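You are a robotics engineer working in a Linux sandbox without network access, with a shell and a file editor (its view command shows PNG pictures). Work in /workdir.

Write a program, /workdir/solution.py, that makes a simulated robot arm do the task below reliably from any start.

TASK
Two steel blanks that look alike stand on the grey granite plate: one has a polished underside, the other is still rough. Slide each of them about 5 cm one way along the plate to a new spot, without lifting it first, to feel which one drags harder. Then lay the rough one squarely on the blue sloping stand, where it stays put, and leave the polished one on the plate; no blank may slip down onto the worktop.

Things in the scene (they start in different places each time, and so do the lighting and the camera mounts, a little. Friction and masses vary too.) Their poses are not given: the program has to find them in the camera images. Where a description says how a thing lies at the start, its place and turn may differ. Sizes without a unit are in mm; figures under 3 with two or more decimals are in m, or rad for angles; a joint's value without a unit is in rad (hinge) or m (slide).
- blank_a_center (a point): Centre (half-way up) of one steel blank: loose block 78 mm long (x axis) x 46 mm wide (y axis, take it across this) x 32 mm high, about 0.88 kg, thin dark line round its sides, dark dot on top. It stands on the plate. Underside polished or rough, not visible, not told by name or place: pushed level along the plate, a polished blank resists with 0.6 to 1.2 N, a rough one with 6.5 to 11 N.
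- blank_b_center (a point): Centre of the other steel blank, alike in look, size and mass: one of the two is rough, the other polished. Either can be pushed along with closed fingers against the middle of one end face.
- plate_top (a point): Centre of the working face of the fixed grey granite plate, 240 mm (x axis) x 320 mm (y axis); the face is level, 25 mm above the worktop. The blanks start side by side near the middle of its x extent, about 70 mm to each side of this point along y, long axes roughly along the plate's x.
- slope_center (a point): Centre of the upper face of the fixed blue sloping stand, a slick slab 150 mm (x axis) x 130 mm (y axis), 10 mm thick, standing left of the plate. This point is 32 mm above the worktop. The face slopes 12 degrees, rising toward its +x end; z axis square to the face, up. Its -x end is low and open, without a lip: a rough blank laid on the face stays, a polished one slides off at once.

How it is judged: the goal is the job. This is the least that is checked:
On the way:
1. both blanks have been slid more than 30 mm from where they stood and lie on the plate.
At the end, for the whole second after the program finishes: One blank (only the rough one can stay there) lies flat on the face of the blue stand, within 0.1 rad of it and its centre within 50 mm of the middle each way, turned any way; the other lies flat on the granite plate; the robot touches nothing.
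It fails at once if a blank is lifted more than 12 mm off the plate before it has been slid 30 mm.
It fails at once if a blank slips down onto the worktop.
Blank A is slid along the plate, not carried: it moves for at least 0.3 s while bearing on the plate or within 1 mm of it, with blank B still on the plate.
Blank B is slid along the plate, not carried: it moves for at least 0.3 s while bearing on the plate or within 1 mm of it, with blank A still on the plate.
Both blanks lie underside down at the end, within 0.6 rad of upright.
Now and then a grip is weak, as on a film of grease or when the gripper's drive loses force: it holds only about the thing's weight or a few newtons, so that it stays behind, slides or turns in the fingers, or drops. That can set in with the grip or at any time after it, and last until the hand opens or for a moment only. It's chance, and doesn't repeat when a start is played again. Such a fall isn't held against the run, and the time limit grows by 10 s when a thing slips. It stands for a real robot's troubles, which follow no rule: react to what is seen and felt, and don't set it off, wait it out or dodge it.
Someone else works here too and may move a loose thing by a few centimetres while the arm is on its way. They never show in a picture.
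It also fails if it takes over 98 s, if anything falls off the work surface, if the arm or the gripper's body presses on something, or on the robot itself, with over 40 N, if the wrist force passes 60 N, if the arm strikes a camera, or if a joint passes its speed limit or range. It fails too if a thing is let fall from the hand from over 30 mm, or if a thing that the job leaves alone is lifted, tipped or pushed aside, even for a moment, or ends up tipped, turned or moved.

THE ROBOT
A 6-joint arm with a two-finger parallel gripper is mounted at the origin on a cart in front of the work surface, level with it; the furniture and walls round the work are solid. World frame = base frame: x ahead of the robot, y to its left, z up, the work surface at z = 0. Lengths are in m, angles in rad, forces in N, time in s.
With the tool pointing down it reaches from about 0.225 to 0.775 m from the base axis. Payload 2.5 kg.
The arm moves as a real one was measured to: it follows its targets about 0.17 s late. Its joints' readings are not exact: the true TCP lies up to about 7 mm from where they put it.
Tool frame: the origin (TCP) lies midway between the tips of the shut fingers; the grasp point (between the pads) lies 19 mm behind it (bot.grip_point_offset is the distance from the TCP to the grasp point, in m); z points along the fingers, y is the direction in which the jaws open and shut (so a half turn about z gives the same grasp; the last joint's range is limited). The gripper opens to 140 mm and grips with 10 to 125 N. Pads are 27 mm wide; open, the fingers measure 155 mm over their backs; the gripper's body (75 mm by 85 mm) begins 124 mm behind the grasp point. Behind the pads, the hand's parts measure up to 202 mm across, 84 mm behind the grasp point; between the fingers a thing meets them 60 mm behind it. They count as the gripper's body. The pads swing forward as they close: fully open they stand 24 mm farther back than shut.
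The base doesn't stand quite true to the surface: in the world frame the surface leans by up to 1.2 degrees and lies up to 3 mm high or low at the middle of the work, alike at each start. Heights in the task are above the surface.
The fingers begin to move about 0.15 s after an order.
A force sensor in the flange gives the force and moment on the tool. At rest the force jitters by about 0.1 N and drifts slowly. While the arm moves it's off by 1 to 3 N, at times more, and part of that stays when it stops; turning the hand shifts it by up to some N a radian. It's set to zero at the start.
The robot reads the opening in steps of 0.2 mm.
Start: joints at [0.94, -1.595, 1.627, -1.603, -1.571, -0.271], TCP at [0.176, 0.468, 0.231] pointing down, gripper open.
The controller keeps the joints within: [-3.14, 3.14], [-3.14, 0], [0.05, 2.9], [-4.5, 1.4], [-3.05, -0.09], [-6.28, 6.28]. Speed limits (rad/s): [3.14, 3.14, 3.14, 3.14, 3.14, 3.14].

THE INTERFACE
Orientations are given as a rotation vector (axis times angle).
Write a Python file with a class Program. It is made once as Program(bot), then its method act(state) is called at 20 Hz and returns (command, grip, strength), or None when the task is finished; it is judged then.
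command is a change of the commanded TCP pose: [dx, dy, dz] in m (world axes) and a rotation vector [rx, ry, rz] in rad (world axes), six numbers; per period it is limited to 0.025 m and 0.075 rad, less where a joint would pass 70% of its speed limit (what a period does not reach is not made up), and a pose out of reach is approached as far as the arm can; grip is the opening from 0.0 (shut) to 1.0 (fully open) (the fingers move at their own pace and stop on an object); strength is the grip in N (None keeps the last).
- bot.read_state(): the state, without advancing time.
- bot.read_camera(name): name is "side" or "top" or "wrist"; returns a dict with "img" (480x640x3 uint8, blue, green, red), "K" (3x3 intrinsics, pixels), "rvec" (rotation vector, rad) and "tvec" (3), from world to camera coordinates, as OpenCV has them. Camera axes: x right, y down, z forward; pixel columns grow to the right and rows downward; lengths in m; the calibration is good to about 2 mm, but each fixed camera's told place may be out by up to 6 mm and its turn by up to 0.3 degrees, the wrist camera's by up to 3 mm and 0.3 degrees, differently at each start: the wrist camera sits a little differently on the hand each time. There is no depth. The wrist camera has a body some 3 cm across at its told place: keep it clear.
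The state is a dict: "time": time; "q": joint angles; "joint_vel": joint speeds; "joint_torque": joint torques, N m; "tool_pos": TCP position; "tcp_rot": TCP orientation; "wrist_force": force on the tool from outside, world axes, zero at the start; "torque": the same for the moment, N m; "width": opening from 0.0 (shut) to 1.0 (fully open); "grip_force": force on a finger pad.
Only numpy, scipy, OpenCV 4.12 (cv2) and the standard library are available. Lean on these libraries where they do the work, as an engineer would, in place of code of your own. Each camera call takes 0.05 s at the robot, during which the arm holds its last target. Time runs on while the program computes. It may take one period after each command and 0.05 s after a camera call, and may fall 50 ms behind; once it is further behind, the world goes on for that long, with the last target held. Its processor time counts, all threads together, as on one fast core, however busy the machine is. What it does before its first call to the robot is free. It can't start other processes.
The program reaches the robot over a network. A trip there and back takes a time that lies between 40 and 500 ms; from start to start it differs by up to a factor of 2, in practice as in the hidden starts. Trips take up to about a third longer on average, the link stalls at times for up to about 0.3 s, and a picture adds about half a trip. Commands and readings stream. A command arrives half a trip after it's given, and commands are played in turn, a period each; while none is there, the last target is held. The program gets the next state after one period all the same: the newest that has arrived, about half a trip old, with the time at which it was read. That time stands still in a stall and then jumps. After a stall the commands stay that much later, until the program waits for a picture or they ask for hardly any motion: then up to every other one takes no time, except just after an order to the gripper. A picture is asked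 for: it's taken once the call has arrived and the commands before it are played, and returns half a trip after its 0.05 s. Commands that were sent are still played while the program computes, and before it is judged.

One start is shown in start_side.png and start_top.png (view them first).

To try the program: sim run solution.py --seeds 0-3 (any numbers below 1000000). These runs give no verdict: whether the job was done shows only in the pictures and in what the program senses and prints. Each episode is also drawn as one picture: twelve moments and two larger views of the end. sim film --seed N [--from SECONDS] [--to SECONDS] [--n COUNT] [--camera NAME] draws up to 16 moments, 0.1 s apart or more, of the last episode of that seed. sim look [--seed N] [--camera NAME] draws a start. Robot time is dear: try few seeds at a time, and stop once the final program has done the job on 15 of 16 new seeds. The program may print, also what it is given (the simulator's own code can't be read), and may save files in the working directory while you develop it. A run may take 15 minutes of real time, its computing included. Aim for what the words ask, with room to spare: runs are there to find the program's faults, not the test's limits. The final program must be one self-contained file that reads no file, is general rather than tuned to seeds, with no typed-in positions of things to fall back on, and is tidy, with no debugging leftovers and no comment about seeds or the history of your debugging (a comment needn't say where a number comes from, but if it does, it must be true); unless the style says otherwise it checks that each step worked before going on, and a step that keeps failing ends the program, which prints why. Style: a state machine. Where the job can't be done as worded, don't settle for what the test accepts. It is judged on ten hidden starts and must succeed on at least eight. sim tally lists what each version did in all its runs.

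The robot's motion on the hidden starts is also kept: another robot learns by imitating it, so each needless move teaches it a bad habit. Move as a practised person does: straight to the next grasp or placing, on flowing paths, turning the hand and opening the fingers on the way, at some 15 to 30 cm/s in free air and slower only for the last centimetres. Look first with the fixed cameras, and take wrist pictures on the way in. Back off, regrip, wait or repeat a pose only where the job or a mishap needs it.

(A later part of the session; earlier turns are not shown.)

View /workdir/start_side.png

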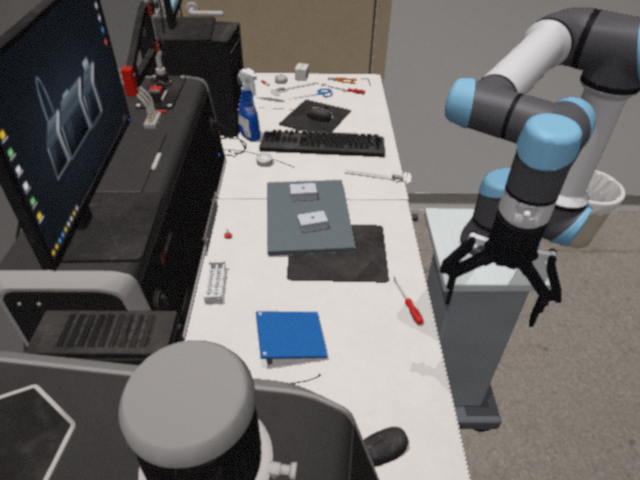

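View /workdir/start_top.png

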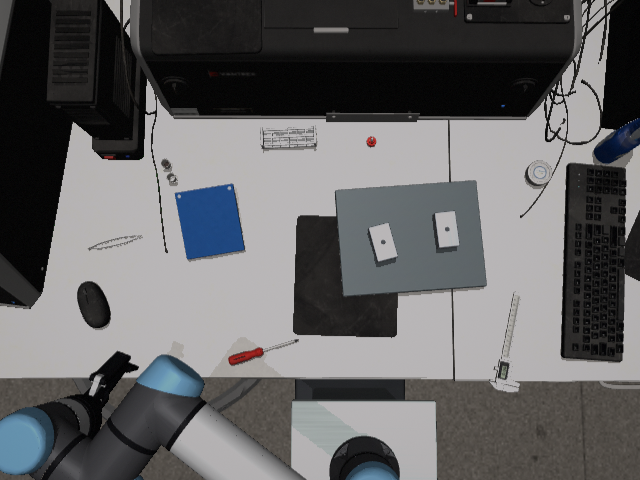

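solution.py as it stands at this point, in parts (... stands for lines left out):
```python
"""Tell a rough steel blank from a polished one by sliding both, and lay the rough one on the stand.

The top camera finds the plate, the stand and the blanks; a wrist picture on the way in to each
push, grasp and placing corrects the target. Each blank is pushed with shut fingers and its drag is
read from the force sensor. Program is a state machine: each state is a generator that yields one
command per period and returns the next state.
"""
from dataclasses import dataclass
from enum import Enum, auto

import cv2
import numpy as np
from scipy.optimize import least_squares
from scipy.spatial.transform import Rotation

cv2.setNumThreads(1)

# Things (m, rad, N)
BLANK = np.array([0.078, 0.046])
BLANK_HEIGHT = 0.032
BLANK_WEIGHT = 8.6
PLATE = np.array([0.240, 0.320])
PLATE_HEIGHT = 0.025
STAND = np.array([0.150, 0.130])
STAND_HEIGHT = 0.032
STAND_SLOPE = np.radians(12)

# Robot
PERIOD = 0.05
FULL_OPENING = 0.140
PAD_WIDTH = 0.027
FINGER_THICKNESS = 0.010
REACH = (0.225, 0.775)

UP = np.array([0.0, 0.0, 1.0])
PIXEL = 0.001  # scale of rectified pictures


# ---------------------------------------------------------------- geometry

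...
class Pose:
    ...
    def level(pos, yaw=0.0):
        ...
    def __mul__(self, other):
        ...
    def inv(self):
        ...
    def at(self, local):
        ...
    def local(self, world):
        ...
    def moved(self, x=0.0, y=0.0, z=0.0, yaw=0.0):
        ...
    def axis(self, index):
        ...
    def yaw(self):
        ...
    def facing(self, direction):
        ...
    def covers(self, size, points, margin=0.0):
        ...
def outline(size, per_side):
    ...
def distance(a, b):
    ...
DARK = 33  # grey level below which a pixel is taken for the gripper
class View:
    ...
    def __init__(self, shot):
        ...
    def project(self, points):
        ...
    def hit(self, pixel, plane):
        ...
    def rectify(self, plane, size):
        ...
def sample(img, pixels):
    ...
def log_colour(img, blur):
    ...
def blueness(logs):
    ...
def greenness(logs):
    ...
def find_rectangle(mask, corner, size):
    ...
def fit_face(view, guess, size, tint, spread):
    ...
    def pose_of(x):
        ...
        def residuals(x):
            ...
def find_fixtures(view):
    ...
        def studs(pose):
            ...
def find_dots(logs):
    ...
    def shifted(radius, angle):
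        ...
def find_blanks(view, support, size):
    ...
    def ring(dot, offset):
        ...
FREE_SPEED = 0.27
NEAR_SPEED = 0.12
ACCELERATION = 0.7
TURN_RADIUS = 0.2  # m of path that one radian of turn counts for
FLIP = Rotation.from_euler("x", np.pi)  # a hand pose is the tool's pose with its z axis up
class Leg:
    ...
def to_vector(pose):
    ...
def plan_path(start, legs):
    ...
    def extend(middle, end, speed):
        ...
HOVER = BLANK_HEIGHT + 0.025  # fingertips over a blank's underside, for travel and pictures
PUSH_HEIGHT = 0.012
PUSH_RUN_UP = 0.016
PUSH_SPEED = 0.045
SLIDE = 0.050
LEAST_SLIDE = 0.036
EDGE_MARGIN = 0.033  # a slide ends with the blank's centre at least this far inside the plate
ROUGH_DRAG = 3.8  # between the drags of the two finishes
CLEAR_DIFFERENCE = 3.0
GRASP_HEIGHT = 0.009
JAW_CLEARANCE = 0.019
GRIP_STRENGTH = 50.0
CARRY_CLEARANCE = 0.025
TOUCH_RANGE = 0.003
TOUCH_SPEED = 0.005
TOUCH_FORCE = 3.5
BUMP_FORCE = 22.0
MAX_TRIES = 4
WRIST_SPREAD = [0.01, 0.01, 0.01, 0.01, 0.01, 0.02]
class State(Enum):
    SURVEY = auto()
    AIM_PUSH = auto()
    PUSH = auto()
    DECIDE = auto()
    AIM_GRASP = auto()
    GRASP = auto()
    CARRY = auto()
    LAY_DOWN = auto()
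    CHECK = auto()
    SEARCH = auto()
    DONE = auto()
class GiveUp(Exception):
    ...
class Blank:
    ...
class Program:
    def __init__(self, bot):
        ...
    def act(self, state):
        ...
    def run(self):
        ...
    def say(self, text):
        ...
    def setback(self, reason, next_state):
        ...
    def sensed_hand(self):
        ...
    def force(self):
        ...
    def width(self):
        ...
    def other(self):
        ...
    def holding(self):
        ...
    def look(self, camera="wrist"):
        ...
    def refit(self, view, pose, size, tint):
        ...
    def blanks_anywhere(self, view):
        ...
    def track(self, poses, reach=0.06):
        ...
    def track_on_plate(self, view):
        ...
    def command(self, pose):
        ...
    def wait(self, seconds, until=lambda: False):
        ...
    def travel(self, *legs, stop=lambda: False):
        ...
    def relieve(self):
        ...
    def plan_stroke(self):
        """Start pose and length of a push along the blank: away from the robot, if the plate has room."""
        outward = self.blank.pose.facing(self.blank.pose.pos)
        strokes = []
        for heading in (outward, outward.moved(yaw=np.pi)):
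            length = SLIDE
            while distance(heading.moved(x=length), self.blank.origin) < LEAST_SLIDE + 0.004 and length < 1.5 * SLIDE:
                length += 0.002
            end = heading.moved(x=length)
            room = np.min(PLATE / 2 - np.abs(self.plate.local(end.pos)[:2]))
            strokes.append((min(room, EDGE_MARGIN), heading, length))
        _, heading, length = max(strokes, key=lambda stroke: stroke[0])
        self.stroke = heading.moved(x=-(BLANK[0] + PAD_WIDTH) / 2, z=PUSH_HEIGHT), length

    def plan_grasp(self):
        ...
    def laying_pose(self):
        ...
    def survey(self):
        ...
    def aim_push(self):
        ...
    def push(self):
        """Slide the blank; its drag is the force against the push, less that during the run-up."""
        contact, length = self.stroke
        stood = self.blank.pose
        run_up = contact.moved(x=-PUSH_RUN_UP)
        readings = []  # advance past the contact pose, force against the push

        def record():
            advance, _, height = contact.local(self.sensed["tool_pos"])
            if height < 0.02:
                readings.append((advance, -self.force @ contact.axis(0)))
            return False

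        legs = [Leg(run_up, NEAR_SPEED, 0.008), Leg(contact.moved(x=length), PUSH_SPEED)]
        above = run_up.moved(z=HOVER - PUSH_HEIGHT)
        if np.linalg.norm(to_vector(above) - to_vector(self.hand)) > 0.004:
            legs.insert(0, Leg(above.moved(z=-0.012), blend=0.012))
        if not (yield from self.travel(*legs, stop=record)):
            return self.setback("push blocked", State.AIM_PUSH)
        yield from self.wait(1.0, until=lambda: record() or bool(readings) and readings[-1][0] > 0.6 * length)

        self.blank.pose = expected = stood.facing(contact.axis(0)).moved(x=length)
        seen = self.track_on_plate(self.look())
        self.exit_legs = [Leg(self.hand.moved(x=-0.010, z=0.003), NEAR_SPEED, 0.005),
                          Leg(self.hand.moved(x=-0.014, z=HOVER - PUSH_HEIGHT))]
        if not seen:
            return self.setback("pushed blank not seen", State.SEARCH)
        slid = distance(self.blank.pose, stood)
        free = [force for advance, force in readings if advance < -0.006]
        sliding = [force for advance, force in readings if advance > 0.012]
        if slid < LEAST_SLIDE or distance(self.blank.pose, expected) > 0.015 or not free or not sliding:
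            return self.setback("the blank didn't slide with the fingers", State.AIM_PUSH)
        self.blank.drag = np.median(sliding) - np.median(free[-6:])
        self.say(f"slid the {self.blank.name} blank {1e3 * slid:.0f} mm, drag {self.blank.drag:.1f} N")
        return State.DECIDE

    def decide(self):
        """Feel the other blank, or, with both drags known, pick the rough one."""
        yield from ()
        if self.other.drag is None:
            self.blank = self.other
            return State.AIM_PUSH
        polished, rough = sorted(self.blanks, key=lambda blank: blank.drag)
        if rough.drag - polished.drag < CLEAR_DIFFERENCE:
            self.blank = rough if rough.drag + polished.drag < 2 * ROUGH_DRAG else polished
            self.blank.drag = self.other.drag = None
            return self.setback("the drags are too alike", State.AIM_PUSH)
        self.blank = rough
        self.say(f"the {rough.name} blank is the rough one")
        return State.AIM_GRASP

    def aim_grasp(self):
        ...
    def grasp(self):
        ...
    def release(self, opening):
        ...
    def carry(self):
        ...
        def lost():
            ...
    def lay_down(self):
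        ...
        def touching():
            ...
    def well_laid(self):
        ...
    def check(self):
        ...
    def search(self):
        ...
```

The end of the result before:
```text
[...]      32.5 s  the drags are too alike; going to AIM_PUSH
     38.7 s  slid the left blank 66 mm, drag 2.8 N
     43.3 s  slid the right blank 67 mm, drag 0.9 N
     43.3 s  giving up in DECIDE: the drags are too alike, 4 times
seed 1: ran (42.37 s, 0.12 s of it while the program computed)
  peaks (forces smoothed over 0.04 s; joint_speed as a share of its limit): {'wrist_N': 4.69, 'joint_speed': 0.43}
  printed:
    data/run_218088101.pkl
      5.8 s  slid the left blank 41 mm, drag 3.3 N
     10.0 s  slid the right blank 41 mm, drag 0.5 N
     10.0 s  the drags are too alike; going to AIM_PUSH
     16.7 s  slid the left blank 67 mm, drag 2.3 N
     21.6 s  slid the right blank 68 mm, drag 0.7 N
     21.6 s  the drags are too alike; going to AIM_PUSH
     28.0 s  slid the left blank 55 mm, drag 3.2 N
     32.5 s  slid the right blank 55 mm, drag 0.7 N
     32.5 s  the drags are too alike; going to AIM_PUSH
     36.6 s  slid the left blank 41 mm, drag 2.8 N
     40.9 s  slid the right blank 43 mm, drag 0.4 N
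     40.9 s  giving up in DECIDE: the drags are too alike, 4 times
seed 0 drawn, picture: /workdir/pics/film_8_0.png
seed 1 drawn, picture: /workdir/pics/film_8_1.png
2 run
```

```bash
cd /workdir; cat > lg.py <<'E'
import pickle,sys,numpy as np,cv2
pics,log=pickle.load(open(sys.argv[1],'rb')); a,b=float(sys.argv[2]),float(sys.argv[3]); k=int(sys.argv[4]) if len(sys.argv)>4 else 1
np.set_printoptions(suppress=True)
for st,p,o in log[::k]:
    if a<=st['time']<=b: print(f"{st['time']:.2f}",(st['tool_pos']*1e3).round(1),(p*1e3).round(1),st['wrist_force'].round(1),st['torque'].round(2),round(st['width']*140,1),round(st['grip_force'],1))
im=[]
for p in pics:
    if a<=p['t']<=b:
        i=p['img'].copy(); cv2.putText(i,f"{p['t']:.1f}",(5,25),0,.8,(0,0,255),2); im.append(i)
im=im[:9]
while len(im)%3: im.append(im[0]*0)
if im: cv2.imwrite('m.png',np.vstack([np.hstack(im[i:i+3]) for i in range(0,len(im),3)]))
E
python3 lg.py data/run_218088097.pkl 2.5 17 2
```

View /workdir/m.png

```text
2.57 [387.9 172.  132.7] [443.5  92.9 106.5] [ 4.5 -4.   0.4] [-0.14 -0.16 -0.04] 0.0 0.0
2.66 [399.8 155.3 127.2] [456.6  74.6 100.5] [ 4.5 -3.9  0. ] [-0.15 -0.15 -0.04] 0.0 0.0
2.77 [415.  134.  120.1] [469.6  56.4  94.4] [ 5.1 -4.2 -1.2] [-0.16 -0.15 -0.05] 0.0 0.0
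2.88 [428.  115.7 114.1] [481.2  40.   89. ] [ 5.  -5.2 -0.3] [-0.19 -0.16 -0.05] 0.0 0.0
2.95 [437.7 102.  109.5] [489.6  28.4  85.1] [ 4.9 -5.1  0.3] [-0.2  -0.16 -0.07] 0.0 0.0
3.08 [454.   79.2 102. ] [494.6  21.4  82.8] [ 4.7 -5.   0.4] [-0.21 -0.15 -0.06] 0.0 0.0
3.17 [465.7  62.6  96.5] [496.2  19.   82. ] [ 4.3 -6.2 -0.8] [-0.26 -0.2  -0.06] 0.0 0.0
3.64 [495.6  19.8  82.2] [495.3  19.2  78.9] [ 4.6 -7.4 -0.6] [-0.3  -0.17 -0.07] 0.0 0.0
3.73 [496.   19.3  82. ] [493.2  19.7  69.5] [ 4.6 -6.9 -0.4] [-0.27 -0.16 -0.08] 0.0 0.0
3.83 [496.2  19.1  82. ] [492.8  19.5  56.9] [ 4.3 -7.2 -0.1] [-0.26 -0.16 -0.08] 0.0 0.0
3.94 [496.1  19.1  81.5] [492.8  19.3  45.1] [ 4.4 -6.9 -0.2] [-0.28 -0.16 -0.07] 0.0 0.0
4.04 [495.3  19.2  78.2] [496.2  17.7  37.7] [ 4.9 -7.1  1.1] [-0.27 -0.18 -0.06] 0.0 0.0
4.14 [494.   19.5  70. ] [501.8  15.4  36.9] [ 4.4 -7.6  0.1] [-0.2  -0.15 -0.08] 0.0 0.0
4.23 [493.3  19.5  60.1] [505.9  13.7  36.9] [ 4.8 -7.7  0.4] [-0.23 -0.14 -0.07] 0.0 0.0
4.34 [493.5  19.1  48.3] [510.   12.1  37. ] [ 3.9 -7.2 -0.8] [-0.21 -0.08 -0.07] 0.0 0.0
4.44 [496.3  17.7  41. ] [514.2  10.4  37. ] [ 4.7 -7.2 -0.5] [-0.21 -0.14 -0.06] 0.0 0.0
4.54 [500.6  15.9  38.2] [518.3   8.7  37.1] [ 4.5 -6.8 -0.2] [-0.22 -0.16 -0.07] 0.0 0.0
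4.63 [504.5  14.3  37.4] [522.4   7.1  37.1] [ 4.5 -6.7 -0.1] [-0.22 -0.14 -0.08] 0.0 0.0
4.72 [508.   12.9  37.1] [526.5   5.4  37.2] [ 4.4 -7.   0.1] [-0.23 -0.15 -0.07] 0.0 0.0
4.83 [512.6  11.1  37. ] [530.6   3.7  37.2] [ 1.4 -5.9  2.6] [ 0.14  0.82 -0.1 ] 0.0 1.7
4.93 [516.8   9.4  37.1] [534.7   2.1  37.3] [ 1.6 -5.2  2.4] [ 0.16  0.83 -0.09] 0.0 1.7
5.04 [521.2   7.6  37.1] [538.8   0.4  37.3] [ 1.3 -6.3  2.2] [ 0.16  0.8  -0.08] 0.0 1.6
5.14 [525.3   5.9  37.1] [543.   -1.3  37.4] [ 1.  -6.1  1.1] [ 0.14  0.79 -0.08] 0.0 1.6
5.22 [528.7   4.5  37.2] [547.1  -3.   37.4] [ 1.9 -6.   1.7] [ 0.15  0.77 -0.09] 0.0 1.6
5.34 [533.5   2.6  37.2] [551.2  -4.6  37.4] [ 1.6 -5.8  1.5] [ 0.14  0.74 -0.09] -0.0 1.5
5.44 [537.6   0.9  37.2] [554.   -5.8  37.5] [ 1.4 -6.   1.5] [ 0.12  0.71 -0.09] -0.0 1.5
5.89 [553.   -5.3  37.4] [550.9  -4.5  38.4] [ 1.6 -6.   1.8] [ 0.13  0.72 -0.09] -0.0 1.5
6.01 [553.5  -5.5  37.4] [544.8  -1.9  42.9] [ 1.5 -5.7  1.8] [ 0.13  0.75 -0.09] -0.0 1.6
6.10 [553.6  -5.6  37.4] [543.4  -1.1  54.8] [ 1.7 -5.4  1.8] [ 0.13  0.76 -0.1 ] -0.0 1.6
6.21 [553.3  -5.4  37.6] [541.2  -1.1  71.3] [ 5.  -7.3 -0.3] [-0.26 -0.23 -0.06] -0.0 0.0
6.29 [550.6  -4.4  38.6] [536.   -7.1  80.6] [ 4.7 -7.7 -0.4] [-0.24 -0.21 -0.08] -0.0 0.0
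6.40 [546.4  -2.6  43.6] [527.  -20.2  82.8] [ 4.3 -7.3 -1.4] [-0.22 -0.14 -0.07] -0.0 0.0
6.51 [543.8  -1.4  55.2] [514.4 -39.   83.2] [ 3.7 -7.2 -0.9] [-0.2  -0.17 -0.07] -0.0 0.0
6.60 [541.5  -2.3  67.2] [500.2 -60.1  83.6] [ 4.9 -6.9  0.2] [-0.15 -0.21 -0.07] -0.0 0.0
6.71 [535.9  -8.6  77.2] [486.1 -81.3  84.1] [ 5.7 -5.9  0.8] [-0.09 -0.22 -0.07] -0.0 0.0
6.80 [528.1 -19.5  81. ] [ 472.2 -102.    84.5] [ 5.  -6.   0.2] [-0.1  -0.22 -0.07] -0.0 0.0
6.88 [518.7 -33.5  82.5] [ 461.2 -118.4   84.9] [ 5.7 -6.1  1. ] [-0.14 -0.22 -0.07] -0.0 0.0
6.99 [504.5 -54.7  83.5] [ 453.8 -129.4   85.1] [ 5.5 -6.2  0.3] [-0.19 -0.18 -0.07] -0.0 0.0
7.11 [489.  -78.   84.1] [ 450.2 -134.8   85.3] [ 4.6 -5.3  0.2] [-0.18 -0.18 -0.07] -0.0 0.0
7.18 [479.1 -92.7  84.5] [ 449.7 -135.5   84.4] [ 4.3 -5.5  0.4] [-0.24 -0.14 -0.06] -0.0 0.0
7.72 [ 450.  -135.2   85.3] [ 449.8 -135.8   77.6] [ 5.3 -4.9 -0.2] [-0.17 -0.16 -0.07] -0.0 0.0
7.83 [ 449.8 -135.4   85.3] [ 449.9 -136.1   66.1] [ 5.1 -5.  -0.3] [-0.16 -0.16 -0.06] -0.0 0.0
7.92 [ 449.8 -135.5   85.1] [ 450.  -136.5   54.3] [ 5.1 -4.9  0.2] [-0.17 -0.17 -0.06] -0.0 0.0
8.03 [ 449.9 -135.7   82.5] [ 451.1 -136.9   43.8] [ 4.7 -5.5  0.6] [-0.16 -0.17 -0.07] -0.0 0.0
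8.13 [ 450.  -135.9   75.7] [ 457.6 -137.6   40.5] [ 4.8 -5.6  0.3] [-0.17 -0.16 -0.06] -0.0 0.0
8.23 [ 450.1 -136.2   65.9] [ 462.1 -138.    40.5] [ 4.8 -5.4  0.9] [-0.18 -0.16 -0.06] -0.0 0.0
8.33 [ 450.3 -136.5   54.9] [ 466.5 -138.5   40.5] [ 5.  -6.5 -0. ] [-0.18 -0.16 -0.06] -0.0 0.0
8.43 [ 451.8 -136.8   47.2] [ 470.9 -138.9   40.5] [ 4.3 -5.6 -0.4] [-0.19 -0.1  -0.06] -0.0 0.0
8.52 [ 455.6 -137.3   43. ] [ 475.3 -139.3   40.5] [ 4.3 -5.2 -0.6] [-0.19 -0.15 -0.07] -0.0 0.0
8.63 [ 461.  -137.9   41.1] [ 479.8 -139.7   40.5] [ 4.6 -5.8 -0.7] [-0.19 -0.15 -0.06] -0.0 0.0
8.73 [ 465.5 -138.4   40.7] [ 484.2 -140.1   40.5] [ 5.2 -5.2  0.1] [-0.19 -0.16 -0.05] -0.0 0.0
8.82 [ 469.5 -138.8   40.6] [ 488.6 -140.5   40.5] [-1.3 -4.8  2.1] [-0.01  1.74 -0.07] 0.0 2.8
8.93 [ 473.8 -139.2   40.5] [ 493.  -141.    40.6] [ 3.5 -5.4  0.5] [-0.15  0.12 -0.06] 0.0 0.4
9.02 [ 477.9 -139.5   40.5] [ 497.4 -141.4   40.6] [ 3.4 -5.3  0.4] [-0.15  0.14 -0.07] 0.0 0.4
9.12 [ 482.7 -140.    40.5] [ 501.8 -141.8   40.6] [ 3.7 -5.1  0.7] [-0.16  0.13 -0.06] 0.0 0.4
9.23 [ 487.5 -140.5   40.5] [ 506.2 -142.2   40.6] [ 3.4 -5.2  0.1] [-0.16  0.13 -0.06] -0.0 0.4
9.32 [ 491.5 -140.8   40.5] [ 510.6 -142.6   40.6] [ 3.8 -5.   0.2] [-0.14  0.12 -0.06] 0.0 0.4
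9.43 [ 495.9 -141.2   40.6] [ 514.9 -143.    40.6] [ 3.5 -5.2  0.5] [-0.16  0.13 -0.05] -0.0 0.4
9.52 [ 500.  -141.6   40.5] [ 515.  -143.    40.8] [ 3.5 -5.4 -0.1] [-0.16  0.14 -0.07] -0.0 0.4
10.03 [ 515.4 -143.1   40.5] [ 508.6 -142.4   43. ] [ 3.6 -5.3 -0.3] [-0.17  0.11 -0.06] 0.0 0.4
10.12 [ 515.6 -143.1   40.5] [ 505.1 -141.9   51.1] [ 3.7 -5.1  0. ] [-0.17  0.11 -0.05] 0.0 0.4
10.21 [ 515.6 -143.1   40.5] [ 503.7 -141.6   66.3] [ 4.3 -5.3 -0.3] [-0.18 -0.07 -0.05] 0.0 0.2
10.31 [ 514.3 -143.    41. ] [ 503.6 -140.6   79.8] [ 5.3 -5.8 -0.4] [-0.21 -0.23 -0.06] 0.0 0.0
10.42 [ 509.7 -142.5   43.7] [ 506.2 -138.6   85.3] [ 4.6 -5.3 -0.4] [-0.2  -0.15 -0.06] 0.0 0.0
10.53 [ 506.1 -141.9   52.1] [ 511.5 -135.5   85.5] [ 4.5 -5.6 -0.9] [-0.18 -0.13 -0.06] 0.0 0.0
10.62 [ 504.5 -141.5   64.9] [ 518.5 -131.5   85.4] [ 4.9 -5.8  0.1] [-0.2  -0.14 -0.07] 0.0 0.0
10.71 [ 504.5 -140.8   74.8] [ 525.6 -127.3   85.3] [ 4.5 -5.8  0.8] [-0.21 -0.12 -0.06] 0.0 0.0
10.82 [ 507.1 -138.6   82.5] [ 532.8 -123.2   85.3] [ 4.1 -5.8  0.2] [-0.19 -0.1  -0.06] 0.0 0.0
10.92 [ 511.2 -136.    84.5] [ 539.9 -119.1   85.2] [ 4.8 -4.9 -0.2] [-0.16 -0.12 -0.05] 0.0 0.0
10.99 [ 515.7 -133.2   85.1] [ 547.1 -114.9   85.1] [ 4.  -4.  -0.4] [-0.15 -0.13 -0.04] 0.0 0.0
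11.12 [ 524.2 -128.3   85.3] [ 554.3 -110.8   85.1] [ 3.2 -3.9 -0.3] [-0.13 -0.12 -0.02] 0.0 0.0
11.22 [ 531.8 -123.9   85.3] [ 561.4 -106.6   85. ] [ 3.7 -2.3  0.1] [-0.1  -0.1  -0.04] 0.0 0.0
11.32 [ 538.9 -119.7   85.2] [ 568.6 -102.5   84.9] [ 2.  -2.3 -0.2] [-0.08 -0.1  -0.02] 0.0 0.0
11.42 [ 545.5 -115.9   85.2] [575.8 -98.4  84.9] [ 2.4 -2.5 -0.9] [-0.08 -0.07 -0.02] 0.0 0.0
11.52 [ 552.7 -111.8   85.1] [582.9 -94.2  84.8] [ 1.8 -1.2 -0.5] [-0.06 -0.06 -0.01] 0.0 0.0
11.62 [ 560.4 -107.3   85.1] [590.1 -90.1  84.7] [ 0.8 -1.   0.6] [-0.04 -0.03 -0.01] 0.0 0.0
11.72 [ 567.6 -103.2   85. ] [597.2 -85.9  84.6] [ 0.5 -0.8  0.7] [-0.03 -0.02 -0.01] 0.0 0.0
11.82 [574.7 -99.1  84.9] [604.4 -81.8  84.6] [-0.9 -0.4  0.5] [-0.03  0.01 -0.01] 0.0 0.0
11.92 [581.3 -95.3  84.8] [611.6 -77.7  84.5] [-0.1 -0.2  0.5] [-0.02  0.03  0.01] 0.0 0.0
12.03 [589.1 -90.7  84.8] [618.7 -73.5  84.4] [-1.8 -0.5 -0.5] [-0.04  0.06  0.01] 0.0 0.0
12.12 [596.2 -86.6  84.7] [625.9 -69.4  84.4] [-2.  -0.6 -0.1] [-0.02  0.07  0.01] 0.0 0.0
12.22 [603.4 -82.5  84.6] [633.  -65.2  84.3] [-3.5 -0.1  0.5] [-0.03  0.1   0.01] 0.0 0.0
12.31 [609.4 -79.   84.6] [640.2 -61.1  84.2] [-3.8 -0.5  0.2] [-0.03  0.11  0.01] 0.0 0.0
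12.43 [617.7 -74.2  84.5] [647.4 -57.   84.2] [-4.8 -0.3 -0.3] [-0.04  0.15  0.01] -0.0 0.0
12.53 [624.9 -70.1  84.4] [653.8 -53.2  84.1] [-5.6 -0.6 -0.1] [-0.06  0.17  0.01] -0.0 0.0
12.62 [631.4 -66.3  84.4] [658.4 -50.6  84.1] [-6.1 -1.6  0.6] [-0.07  0.2  -0.02] 0.0 0.0
12.72 [639.2 -61.8  84.3] [661.2 -49.   84. ] [-6.5 -2.5  0.4] [-0.09  0.2  -0.01] -0.0 0.0
12.82 [646.2 -57.7  84.2] [662.1 -48.4  84. ] [-6.6 -3.2 -0. ] [-0.1   0.2  -0.01] -0.0 0.0
13.34 [661.9 -48.5  84. ] [663.8 -49.2  81.2] [-7.6 -4.7  0.1] [-0.16  0.25 -0.03] 0.0 0.0
13.43 [662.1 -48.5  84. ] [668.  -51.2  72.3] [-7.9 -4.6  0.2] [-0.15  0.27 -0.03] 0.0 0.0
13.53 [662.1 -48.4  84. ] [668.8 -51.7  59.9] [-7.5 -4.6 -0.1] [-0.15  0.26 -0.03] -0.0 0.0
13.64 [662.7 -48.7  83.3] [668.9 -51.9  48.2] [-7.7 -5.   0.1] [-0.14  0.29 -0.04] -0.0 0.0
13.74 [664.8 -49.6  79.8] [665.6 -50.7  40.7] [-7.2 -4.5  0.9] [-0.14  0.25 -0.02] -0.0 0.0
13.84 [667.2 -50.8  72.4] [660.  -48.4  39.7] [-7.3 -4.9  0.7] [-0.15  0.23 -0.04] 0.0 0.0
13.94 [668.4 -51.5  62. ] [655.9 -46.8  39.7] [-7.8 -4.5  0.4] [-0.16  0.25 -0.03] 0.0 0.0
14.03 [668.4 -51.7  52.9] [651.8 -45.1  39.6] [-7.1 -4.9 -0.2] [-0.17  0.18 -0.04] 0.0 0.0
14.14 [665.1 -50.5  43.8] [647.7 -43.4  39.6] [-6.7 -4.4 -0.9] [-0.16  0.22 -0.02] 0.0 0.0
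14.24 [660.9 -48.8  40.9] [643.6 -41.8  39.5] [-6.9 -4.6  0. ] [-0.16  0.24 -0.02] 0.0 0.0
14.34 [656.8 -47.1  40. ] [639.5 -40.1  39.5] [-7.  -4.8  0. ] [-0.16  0.24 -0.02] -0.0 0.0
14.44 [652.7 -45.5  39.8] [635.4 -38.5  39.4] [-6.7 -4.6 -0.4] [-0.15  0.23 -0.02] 0.0 0.0
14.54 [648.9 -43.9  39.7] [631.4 -36.8  39.4] [-5.1 -5.7 -0.9] [-0.44 -0.42 -0.02] 0.0 1.1
14.63 [645.2 -42.5  39.7] [627.3 -35.1  39.3] [-4.7 -6.  -0.9] [-0.45 -0.52 -0.02] 0.0 1.2
14.74 [640.7 -40.6  39.7] [623.2 -33.5  39.3] [-4.7 -5.8 -0.9] [-0.47 -0.52 -0.02] 0.0 1.2
14.84 [636.7 -39.   39.6] [619.1 -31.8  39.3] [-4.8 -5.7 -0.6] [-0.48 -0.53 -0.02] 0.0 1.2
14.93 [632.9 -37.5  39.6] [615.  -30.2  39.2] [-4.5 -5.6 -0.5] [-0.47 -0.54 -0.01] 0.0 1.2
15.04 [628.5 -35.7  39.6] [610.9 -28.5  39.2] [-5.  -5.7 -0.3] [-0.49 -0.54 -0.02] 0.0 1.3
15.13 [624.8 -34.2  39.5] [606.8 -26.8  39.1] [-5.  -5.4  0. ] [-0.48 -0.54 -0.01] 0.0 1.3
15.24 [620.4 -32.4  39.5] [602.8 -25.2  39.1] [-4.  -5.3 -0.1] [-0.47 -0.56 -0.01] 0.0 1.3
15.32 [617.  -31.   39.5] [598.7 -23.5  39. ] [-4.6 -5.5 -0.1] [-0.48 -0.57 -0.02] 0.0 1.3
15.43 [612.9 -29.3  39.4] [594.6 -21.9  39. ] [-3.9 -5.7  0.6] [-0.49 -0.59 -0.02] 0.0 1.3
15.53 [608.5 -27.5  39.4] [590.5 -20.2  38.9] [-4.5 -5.9  0.3] [-0.5  -0.59 -0.01] 0.0 1.4
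15.64 [604.1 -25.7  39.4] [586.4 -18.5  38.9] [-3.6 -5.9  0.5] [-0.5  -0.62 -0.01] 0.0 1.4
15.72 [601.1 -24.5  39.4] [583.7 -17.4  38.9] [-3.8 -5.5  1. ] [-0.49 -0.61 -0.01] 0.0 1.4
16.19 [584.9 -17.9  39.3] [586.6 -18.6  39.8] [-3.7 -5.6  1.5] [-0.51 -0.64 -0.01] 0.0 1.5
16.31 [584.4 -17.7  39.3] [592.7 -21.   44.1] [-4.1 -6.2  2. ] [-0.52 -0.69 -0.02] 0.0 1.6
16.38 [584.3 -17.7  39.3] [594.  -21.4  55.4] [-4.2 -6.   1.7] [-0.51 -0.7  -0.02] 0.0 1.6
16.50 [584.5 -17.8  39.3] [595.7 -22.5  71.6] [-7.4 -4.3 -0.5] [-0.12  0.31 -0.03] 0.0 0.0
16.59 [587.3 -18.8  40.3] [598.6 -29.3  81.6] [-7.6 -4.6 -0.7] [-0.13  0.28 -0.02] 0.0 0.0
16.69 [590.7 -20.2  43.6] [603.3 -43.3  84.4] [-7.7 -4.1 -1.1] [-0.16  0.23 -0.03] 0.0 0.0
16.81 [593.2 -21.1  53.7] [609.9 -63.7  84.8] [-7.2 -4.1 -0.7] [-0.13  0.24 -0.02] 0.0 0.0
16.91 [595.4 -23.   66.7] [617.4 -87.2  85.2] [-6.8 -4.2  0. ] [-0.07  0.26 -0.03] 0.0 0.0
17.00 [598.2 -28.2  76.5] [ 625.  -110.6   85.6] [-7.4 -3.8  0.8] [-0.03  0.27 -0.03] 0.0 0.0
```

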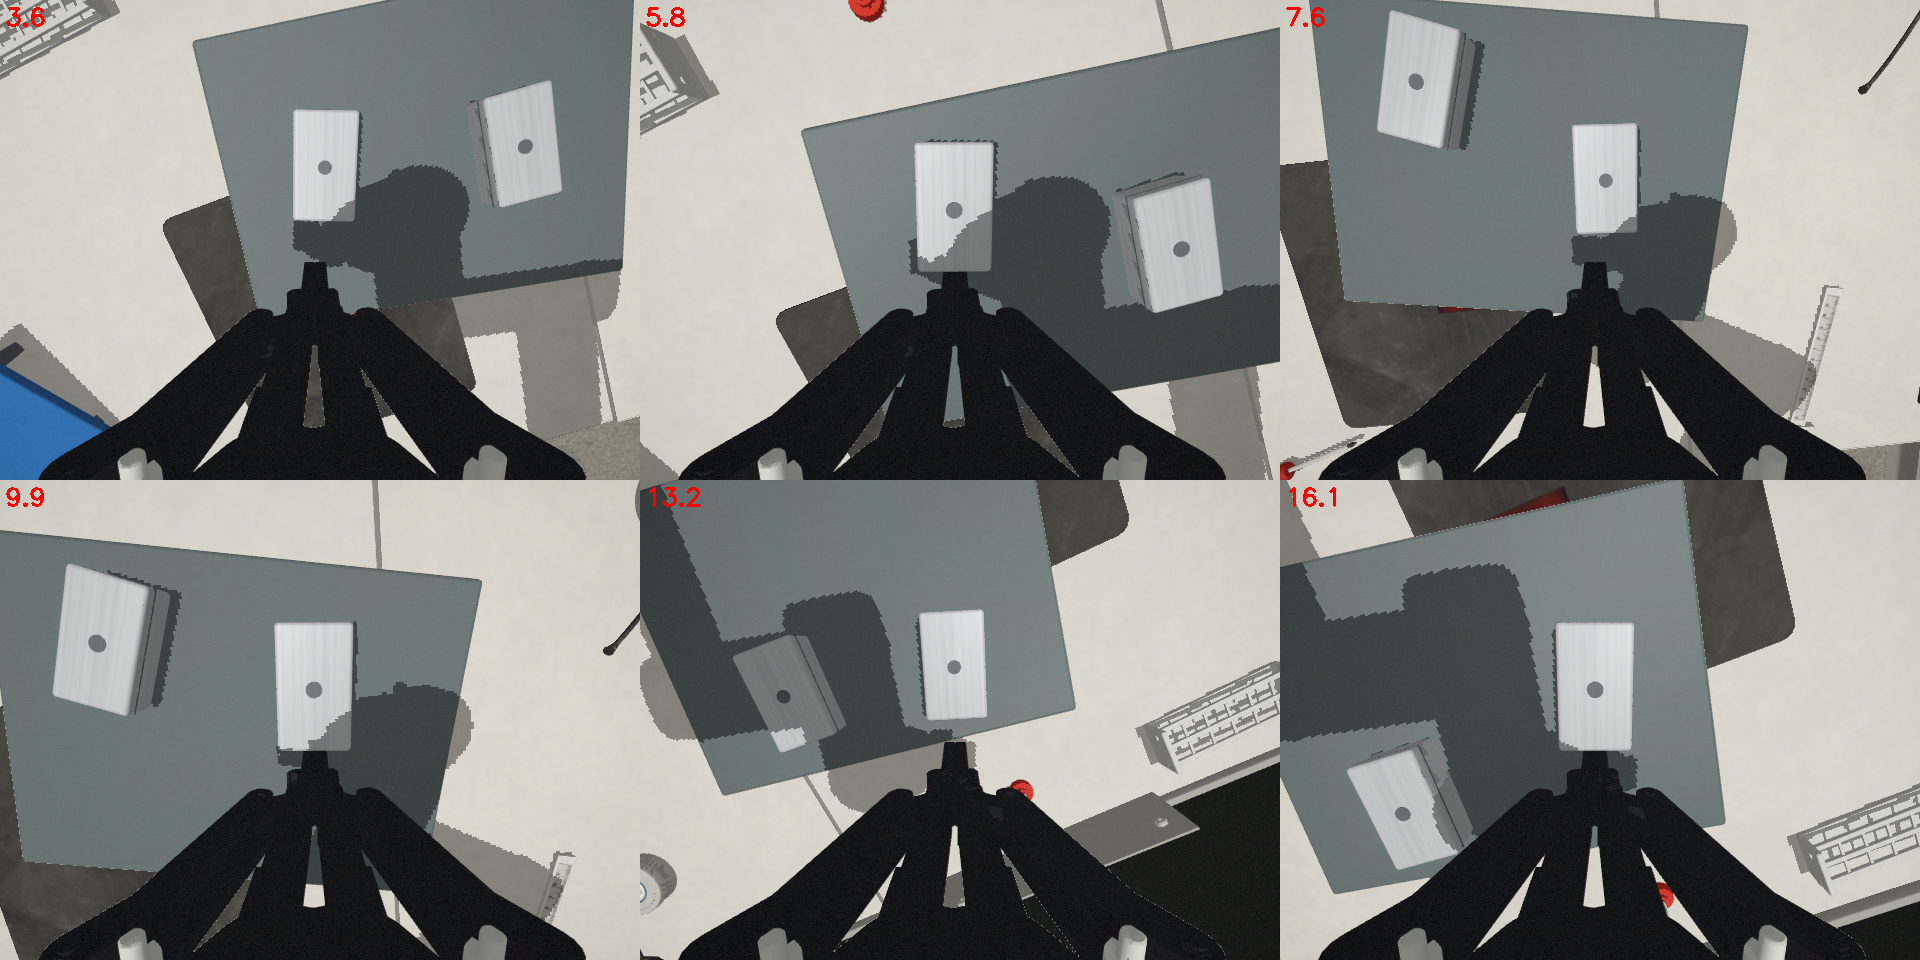

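```bash
cd /workdir; cat dev.py > exp.py; cat >> exp.py <<'E'
_P=Program
class Program(_P):
    todo=[(.015,.012),(.045,.005),(.045,.024),(.025,.018),(.08,.012)]
    def decide(s):
        global PUSH_SPEED,PUSH_HEIGHT
        yield from ()
        if not s.todo: return State.DONE
        PUSH_SPEED,PUSH_HEIGHT=s.todo.pop(0); print('next',PUSH_SPEED,PUSH_HEIGHT)
        s.blank.origin=s.blank.pose
        return State.AIM_PUSH
E
sim run exp.py --seeds 0
```

```text
seed 0: ran (40.26 s, 0.11 s of it while the program computed)
  peaks (forces smoothed over 0.04 s; joint_speed as a share of its limit): {'wrist_N': 5.14, 'joint_speed': 0.43}
  printed:
    data/run_218167056.pkl
      5.8 s  slid the left blank 40 mm, drag 2.8 N
    next 0.015 0.012
     14.4 s  slid the left blank 48 mm, drag 2.9 N
    next 0.045 0.005
     20.2 s  slid the left blank 40 mm, drag 3.2 N
    next 0.045 0.024
     26.4 s  slid the left blank 46 mm, drag 2.7 N
    next 0.025 0.018
     33.5 s  slid the left blank 45 mm, drag 3.0 N
    next 0.08 0.012
     38.9 s  slid the left blank 45 mm, drag 3.2 N
     38.9 s  done: the rough blank lies on the stand
seed 0 drawn, picture: /workdir/pics/film_9_0.png
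1 run
```

```bash
cd /workdir; cat > t2.py <<'E'
import pickle,glob,numpy as np
from scipy.spatial.transform import Rotation as R
for f in sorted(glob.glob('data/run*')):
    pics,log=pickle.load(open(f,'rb')); S=[l[0] for l in log]
    g=np.array([s['grip_force'] for s in S]); on=(g>.1)&(np.array([s['width'] for s in S])<.05)
    i=0; print(f)
    while i<len(S):
        if on[i]:
            j=i
            while j<len(S) and on[j:j+3].any(): j+=1
            if j-i>8:
                T=R.from_rotvec(S[i]['tcp_rot']).as_matrix()
                F=np.array([s['wrist_force']@T for s in S]);M=np.array([s['torque']@T for s in S])
                dF=np.median(F[i+2:j-5],0)-np.median(F[i-7:i-1],0);dM=np.median(M[i+2:j-5],0)-np.median(M[i-7:i-1],0)
                print(round(S[i]['time'],1),dF.round(2),dM.round(3),'lever',round(dM[1]/dF[0],3),'pad',np.median(g[i:j]).round(2),'sd',M[i+2:j-5,1].std().round(3))
            i=j
        i+=1
E
python3 t2.py
```

```text
data/run_218088097.pkl
4.8 [-3.21  0.35 -2.09] [-0.006 -0.988  0.003] lever 0.308 pad 1.56 sd 0.047
8.8 [-1.01  0.01 -0.88] [ 0.004 -0.281 -0.004] lever 0.278 pad 0.44 sd 0.014
14.5 [-2.55  0.11 -0.08] [ 0.    -0.861  0.004] lever 0.338 pad 1.31 sd 0.041
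19.1 [-0.69 -0.06 -0.52] [ 0.    -0.295  0.001] lever 0.427 pad 0.44 sd 0.007
25.9 [-2.97  0.07 -1.48] [-0.009 -0.938 -0.001] lever 0.315 pad 1.47 sd 0.058
31.0 [-0.61 -0.06 -0.04] [ 0.006 -0.277  0.   ] lever 0.457 pad 0.43 sd 0.007
37.1 [-2.83 -0.22 -1.31] [ 0.009 -0.921  0.004] lever 0.325 pad 1.44 sd 0.082
41.7 [-0.98 -0.14 -0.52] [ 0.007 -0.298  0.002] lever 0.305 pad 0.44 sd 0.006
data/run_218088101.pkl
4.7 [-3.39 -0.18 -2.83] [ 0.021 -1.023  0.   ] lever 0.301 pad 1.62 sd 0.01
8.9 [-0.76  0.07 -0.51] [ 0.002 -0.256 -0.001] lever 0.338 pad 0.4 sd 0.012
15.0 [-2.49 -0.06 -1.02] [-0.002 -0.848  0.008] lever 0.34 pad 1.38 sd 0.075
19.9 [-0.98  0.12 -0.28] [ 0.009 -0.261 -0.004] lever 0.265 pad 0.41 sd 0.013
26.4 [-3.41 -0.09 -3.11] [ 2.100e-02 -1.011e+00  1.000e-03] lever 0.297 pad 1.61 sd 0.054
31.1 [-0.81 -0.19 -0.5 ] [ 0.001 -0.263 -0.002] lever 0.323 pad 0.4 sd 0.011
35.6 [-2.97  0.06 -2.03] [ 0.006 -0.92   0.002] lever 0.31 pad 1.45 sd 0.031
39.8 [-1.12  0.19 -0.16] [ 0.008 -0.259 -0.001] lever 0.232 pad 0.41 sd 0.038
data/run_218167056.pkl
4.8 [-2.97  0.26 -2.02] [-0.006 -0.972  0.   ] lever 0.327 pad 1.52 sd 0.058
11.1 [-2.77  0.07 -0.7 ] [ 0.003 -0.879  0.003] lever 0.317 pad 1.37 sd 0.089
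19.2 [-3.25  0.05 -1.9 ] [ 0.005 -0.952 -0.011] lever 0.292 pad 1.5 sd 0.053
25.2 [-2.46  0.06 -0.59] [-0.003 -0.907 -0.003] lever 0.369 pad 1.43 sd 0.072
31.6 [-2.92  0.04 -1.57] [-0.006 -0.97  -0.003] lever 0.333 pad 1.48 sd 0.05
38.1 [-2.32 -0.2  -1.19] [ 0.002 -0.881 -0.007] lever 0.38 pad 1.55 sd 0.033
```

```bash
cd /workdir; python3 - <<'E'
s=open('part1.py').read()
s=s.replace("PAD_WIDTH = 0.027\n","PAD_WIDTH = 0.027\nFINGER_FRONT = 0.010  # from the TCP to the side of the shut fingers that pushes\nSENSOR_LEVER = 0.31  # from the force sensor to the pushing contact\n").replace("BLANK_WEIGHT = 8.6\n","").replace("# Things (m, rad, N)","# Things (m, rad)")
s=s.replace("read from the force sensor.","read from the wrist sensor.")
open('part1.py','w').write(s)
s=open('part2.py').read()
s=s.replace("""ROUGH_DRAG = 3.8  # between the drags of the two finishes
CLEAR_DIFFERENCE = 3.0
""","""CLEAR_RATIO = 1.5  # the rough blank must drag this many times harder,
CLEAR_DIFFERENCE = 0.6  # and this many newtons harder
""")
s=s.replace("x=-(BLANK[0] + PAD_WIDTH) / 2","x=-BLANK[0] / 2 - FINGER_FRONT")
s=s.replace('''"""Slide the blank; its drag is the force against the push, less that during the run-up."""''','''"""Slide the blank; its drag is the load against the push, less that during the run-up.

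        The load is taken from the moment at the wrist, which is far steadier than the force.
        """''')
s=s.replace("pose, force against the push","pose, load against the push")
s=s.replace("-self.force @ contact.axis(0)))",'contact.axis(1) @ self.sensed["torque"] / SENSOR_LEVER))')
s=s.replace("[force for advance, force in","[load for advance, load in")
s=s.replace('''        if rough.drag - polished.drag < CLEAR_DIFFERENCE:
            self.blank = rough if rough.drag + polished.drag < 2 * ROUGH_DRAG else polished
''','''        if rough.drag < max(CLEAR_RATIO * polished.drag, polished.drag + CLEAR_DIFFERENCE):
''')
open('part2.py','w').write(s)
E
cat > mk.sh <<'E'
cat part1.py part2.py > solution.py; cat solution.py devtail.py > dev.py
E
sh mk.sh; sim run dev.py --seeds 1-3
```

```text
seed 1: ran (19.61 s, 0.12 s of it while the program computed)
  peaks (forces smoothed over 0.04 s; joint_speed as a share of its limit): {'wrist_N': 34.25, 'joint_speed': 0.32}
  printed:
    data/run_218219266.pkl
      5.8 s  slid the left blank 45 mm, drag 3.4 N
     10.0 s  slid the right blank 44 mm, drag 0.8 N
     10.0 s  the left blank is the rough one
     16.5 s  touched +1.5 mm from the expected height
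     18.2 s  the blank lies -1, +0 mm from the middle of the stand
     18.2 s  done: the rough blank lies on the stand
seed 2: ran (20.97 s, 0.23 s of it while the program computed)
  peaks (forces smoothed over 0.04 s; joint_speed as a share of its limit): {'wrist_N': 52.02, 'joint_speed': 0.19}
  printed:
    data/run_218219203.pkl
      6.4 s  slid the left blank 45 mm, drag 3.0 N
     10.7 s  slid the right blank 46 mm, drag 0.7 N
     10.7 s  the left blank is the rough one
     17.7 s  bumped into something
     17.8 s  touched +2.3 mm from the expected height
     19.5 s  the blank lies -1, -0 mm from the middle of the stand
     19.5 s  done: the rough blank lies on the stand
seed 3: ran (19.08 s, 0.17 s of it while the program computed)
  peaks (forces smoothed over 0.04 s; joint_speed as a share of its limit): {'wrist_N': 32.05, 'joint_speed': 0.22}
  printed:
    data/run_218219170.pkl
      5.9 s  slid the left blank 46 mm, drag 3.8 N
      9.8 s  slid the right blank 47 mm, drag 0.8 N
      9.8 s  the left blank is the rough one
     16.3 s  bumped into something
     16.3 s  touched +1.4 mm from the expected height
     17.7 s  the blank lies -1, +0 mm from the middle of the stand
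     17.7 s  done: the rough blank lies on the stand
seed 1 drawn, picture: /workdir/pics/film_12_1.png
seed 2 drawn, picture: /workdir/pics/film_12_2.png
seed 3 drawn, picture: /workdir/pics/film_12_3.png
3 run
```

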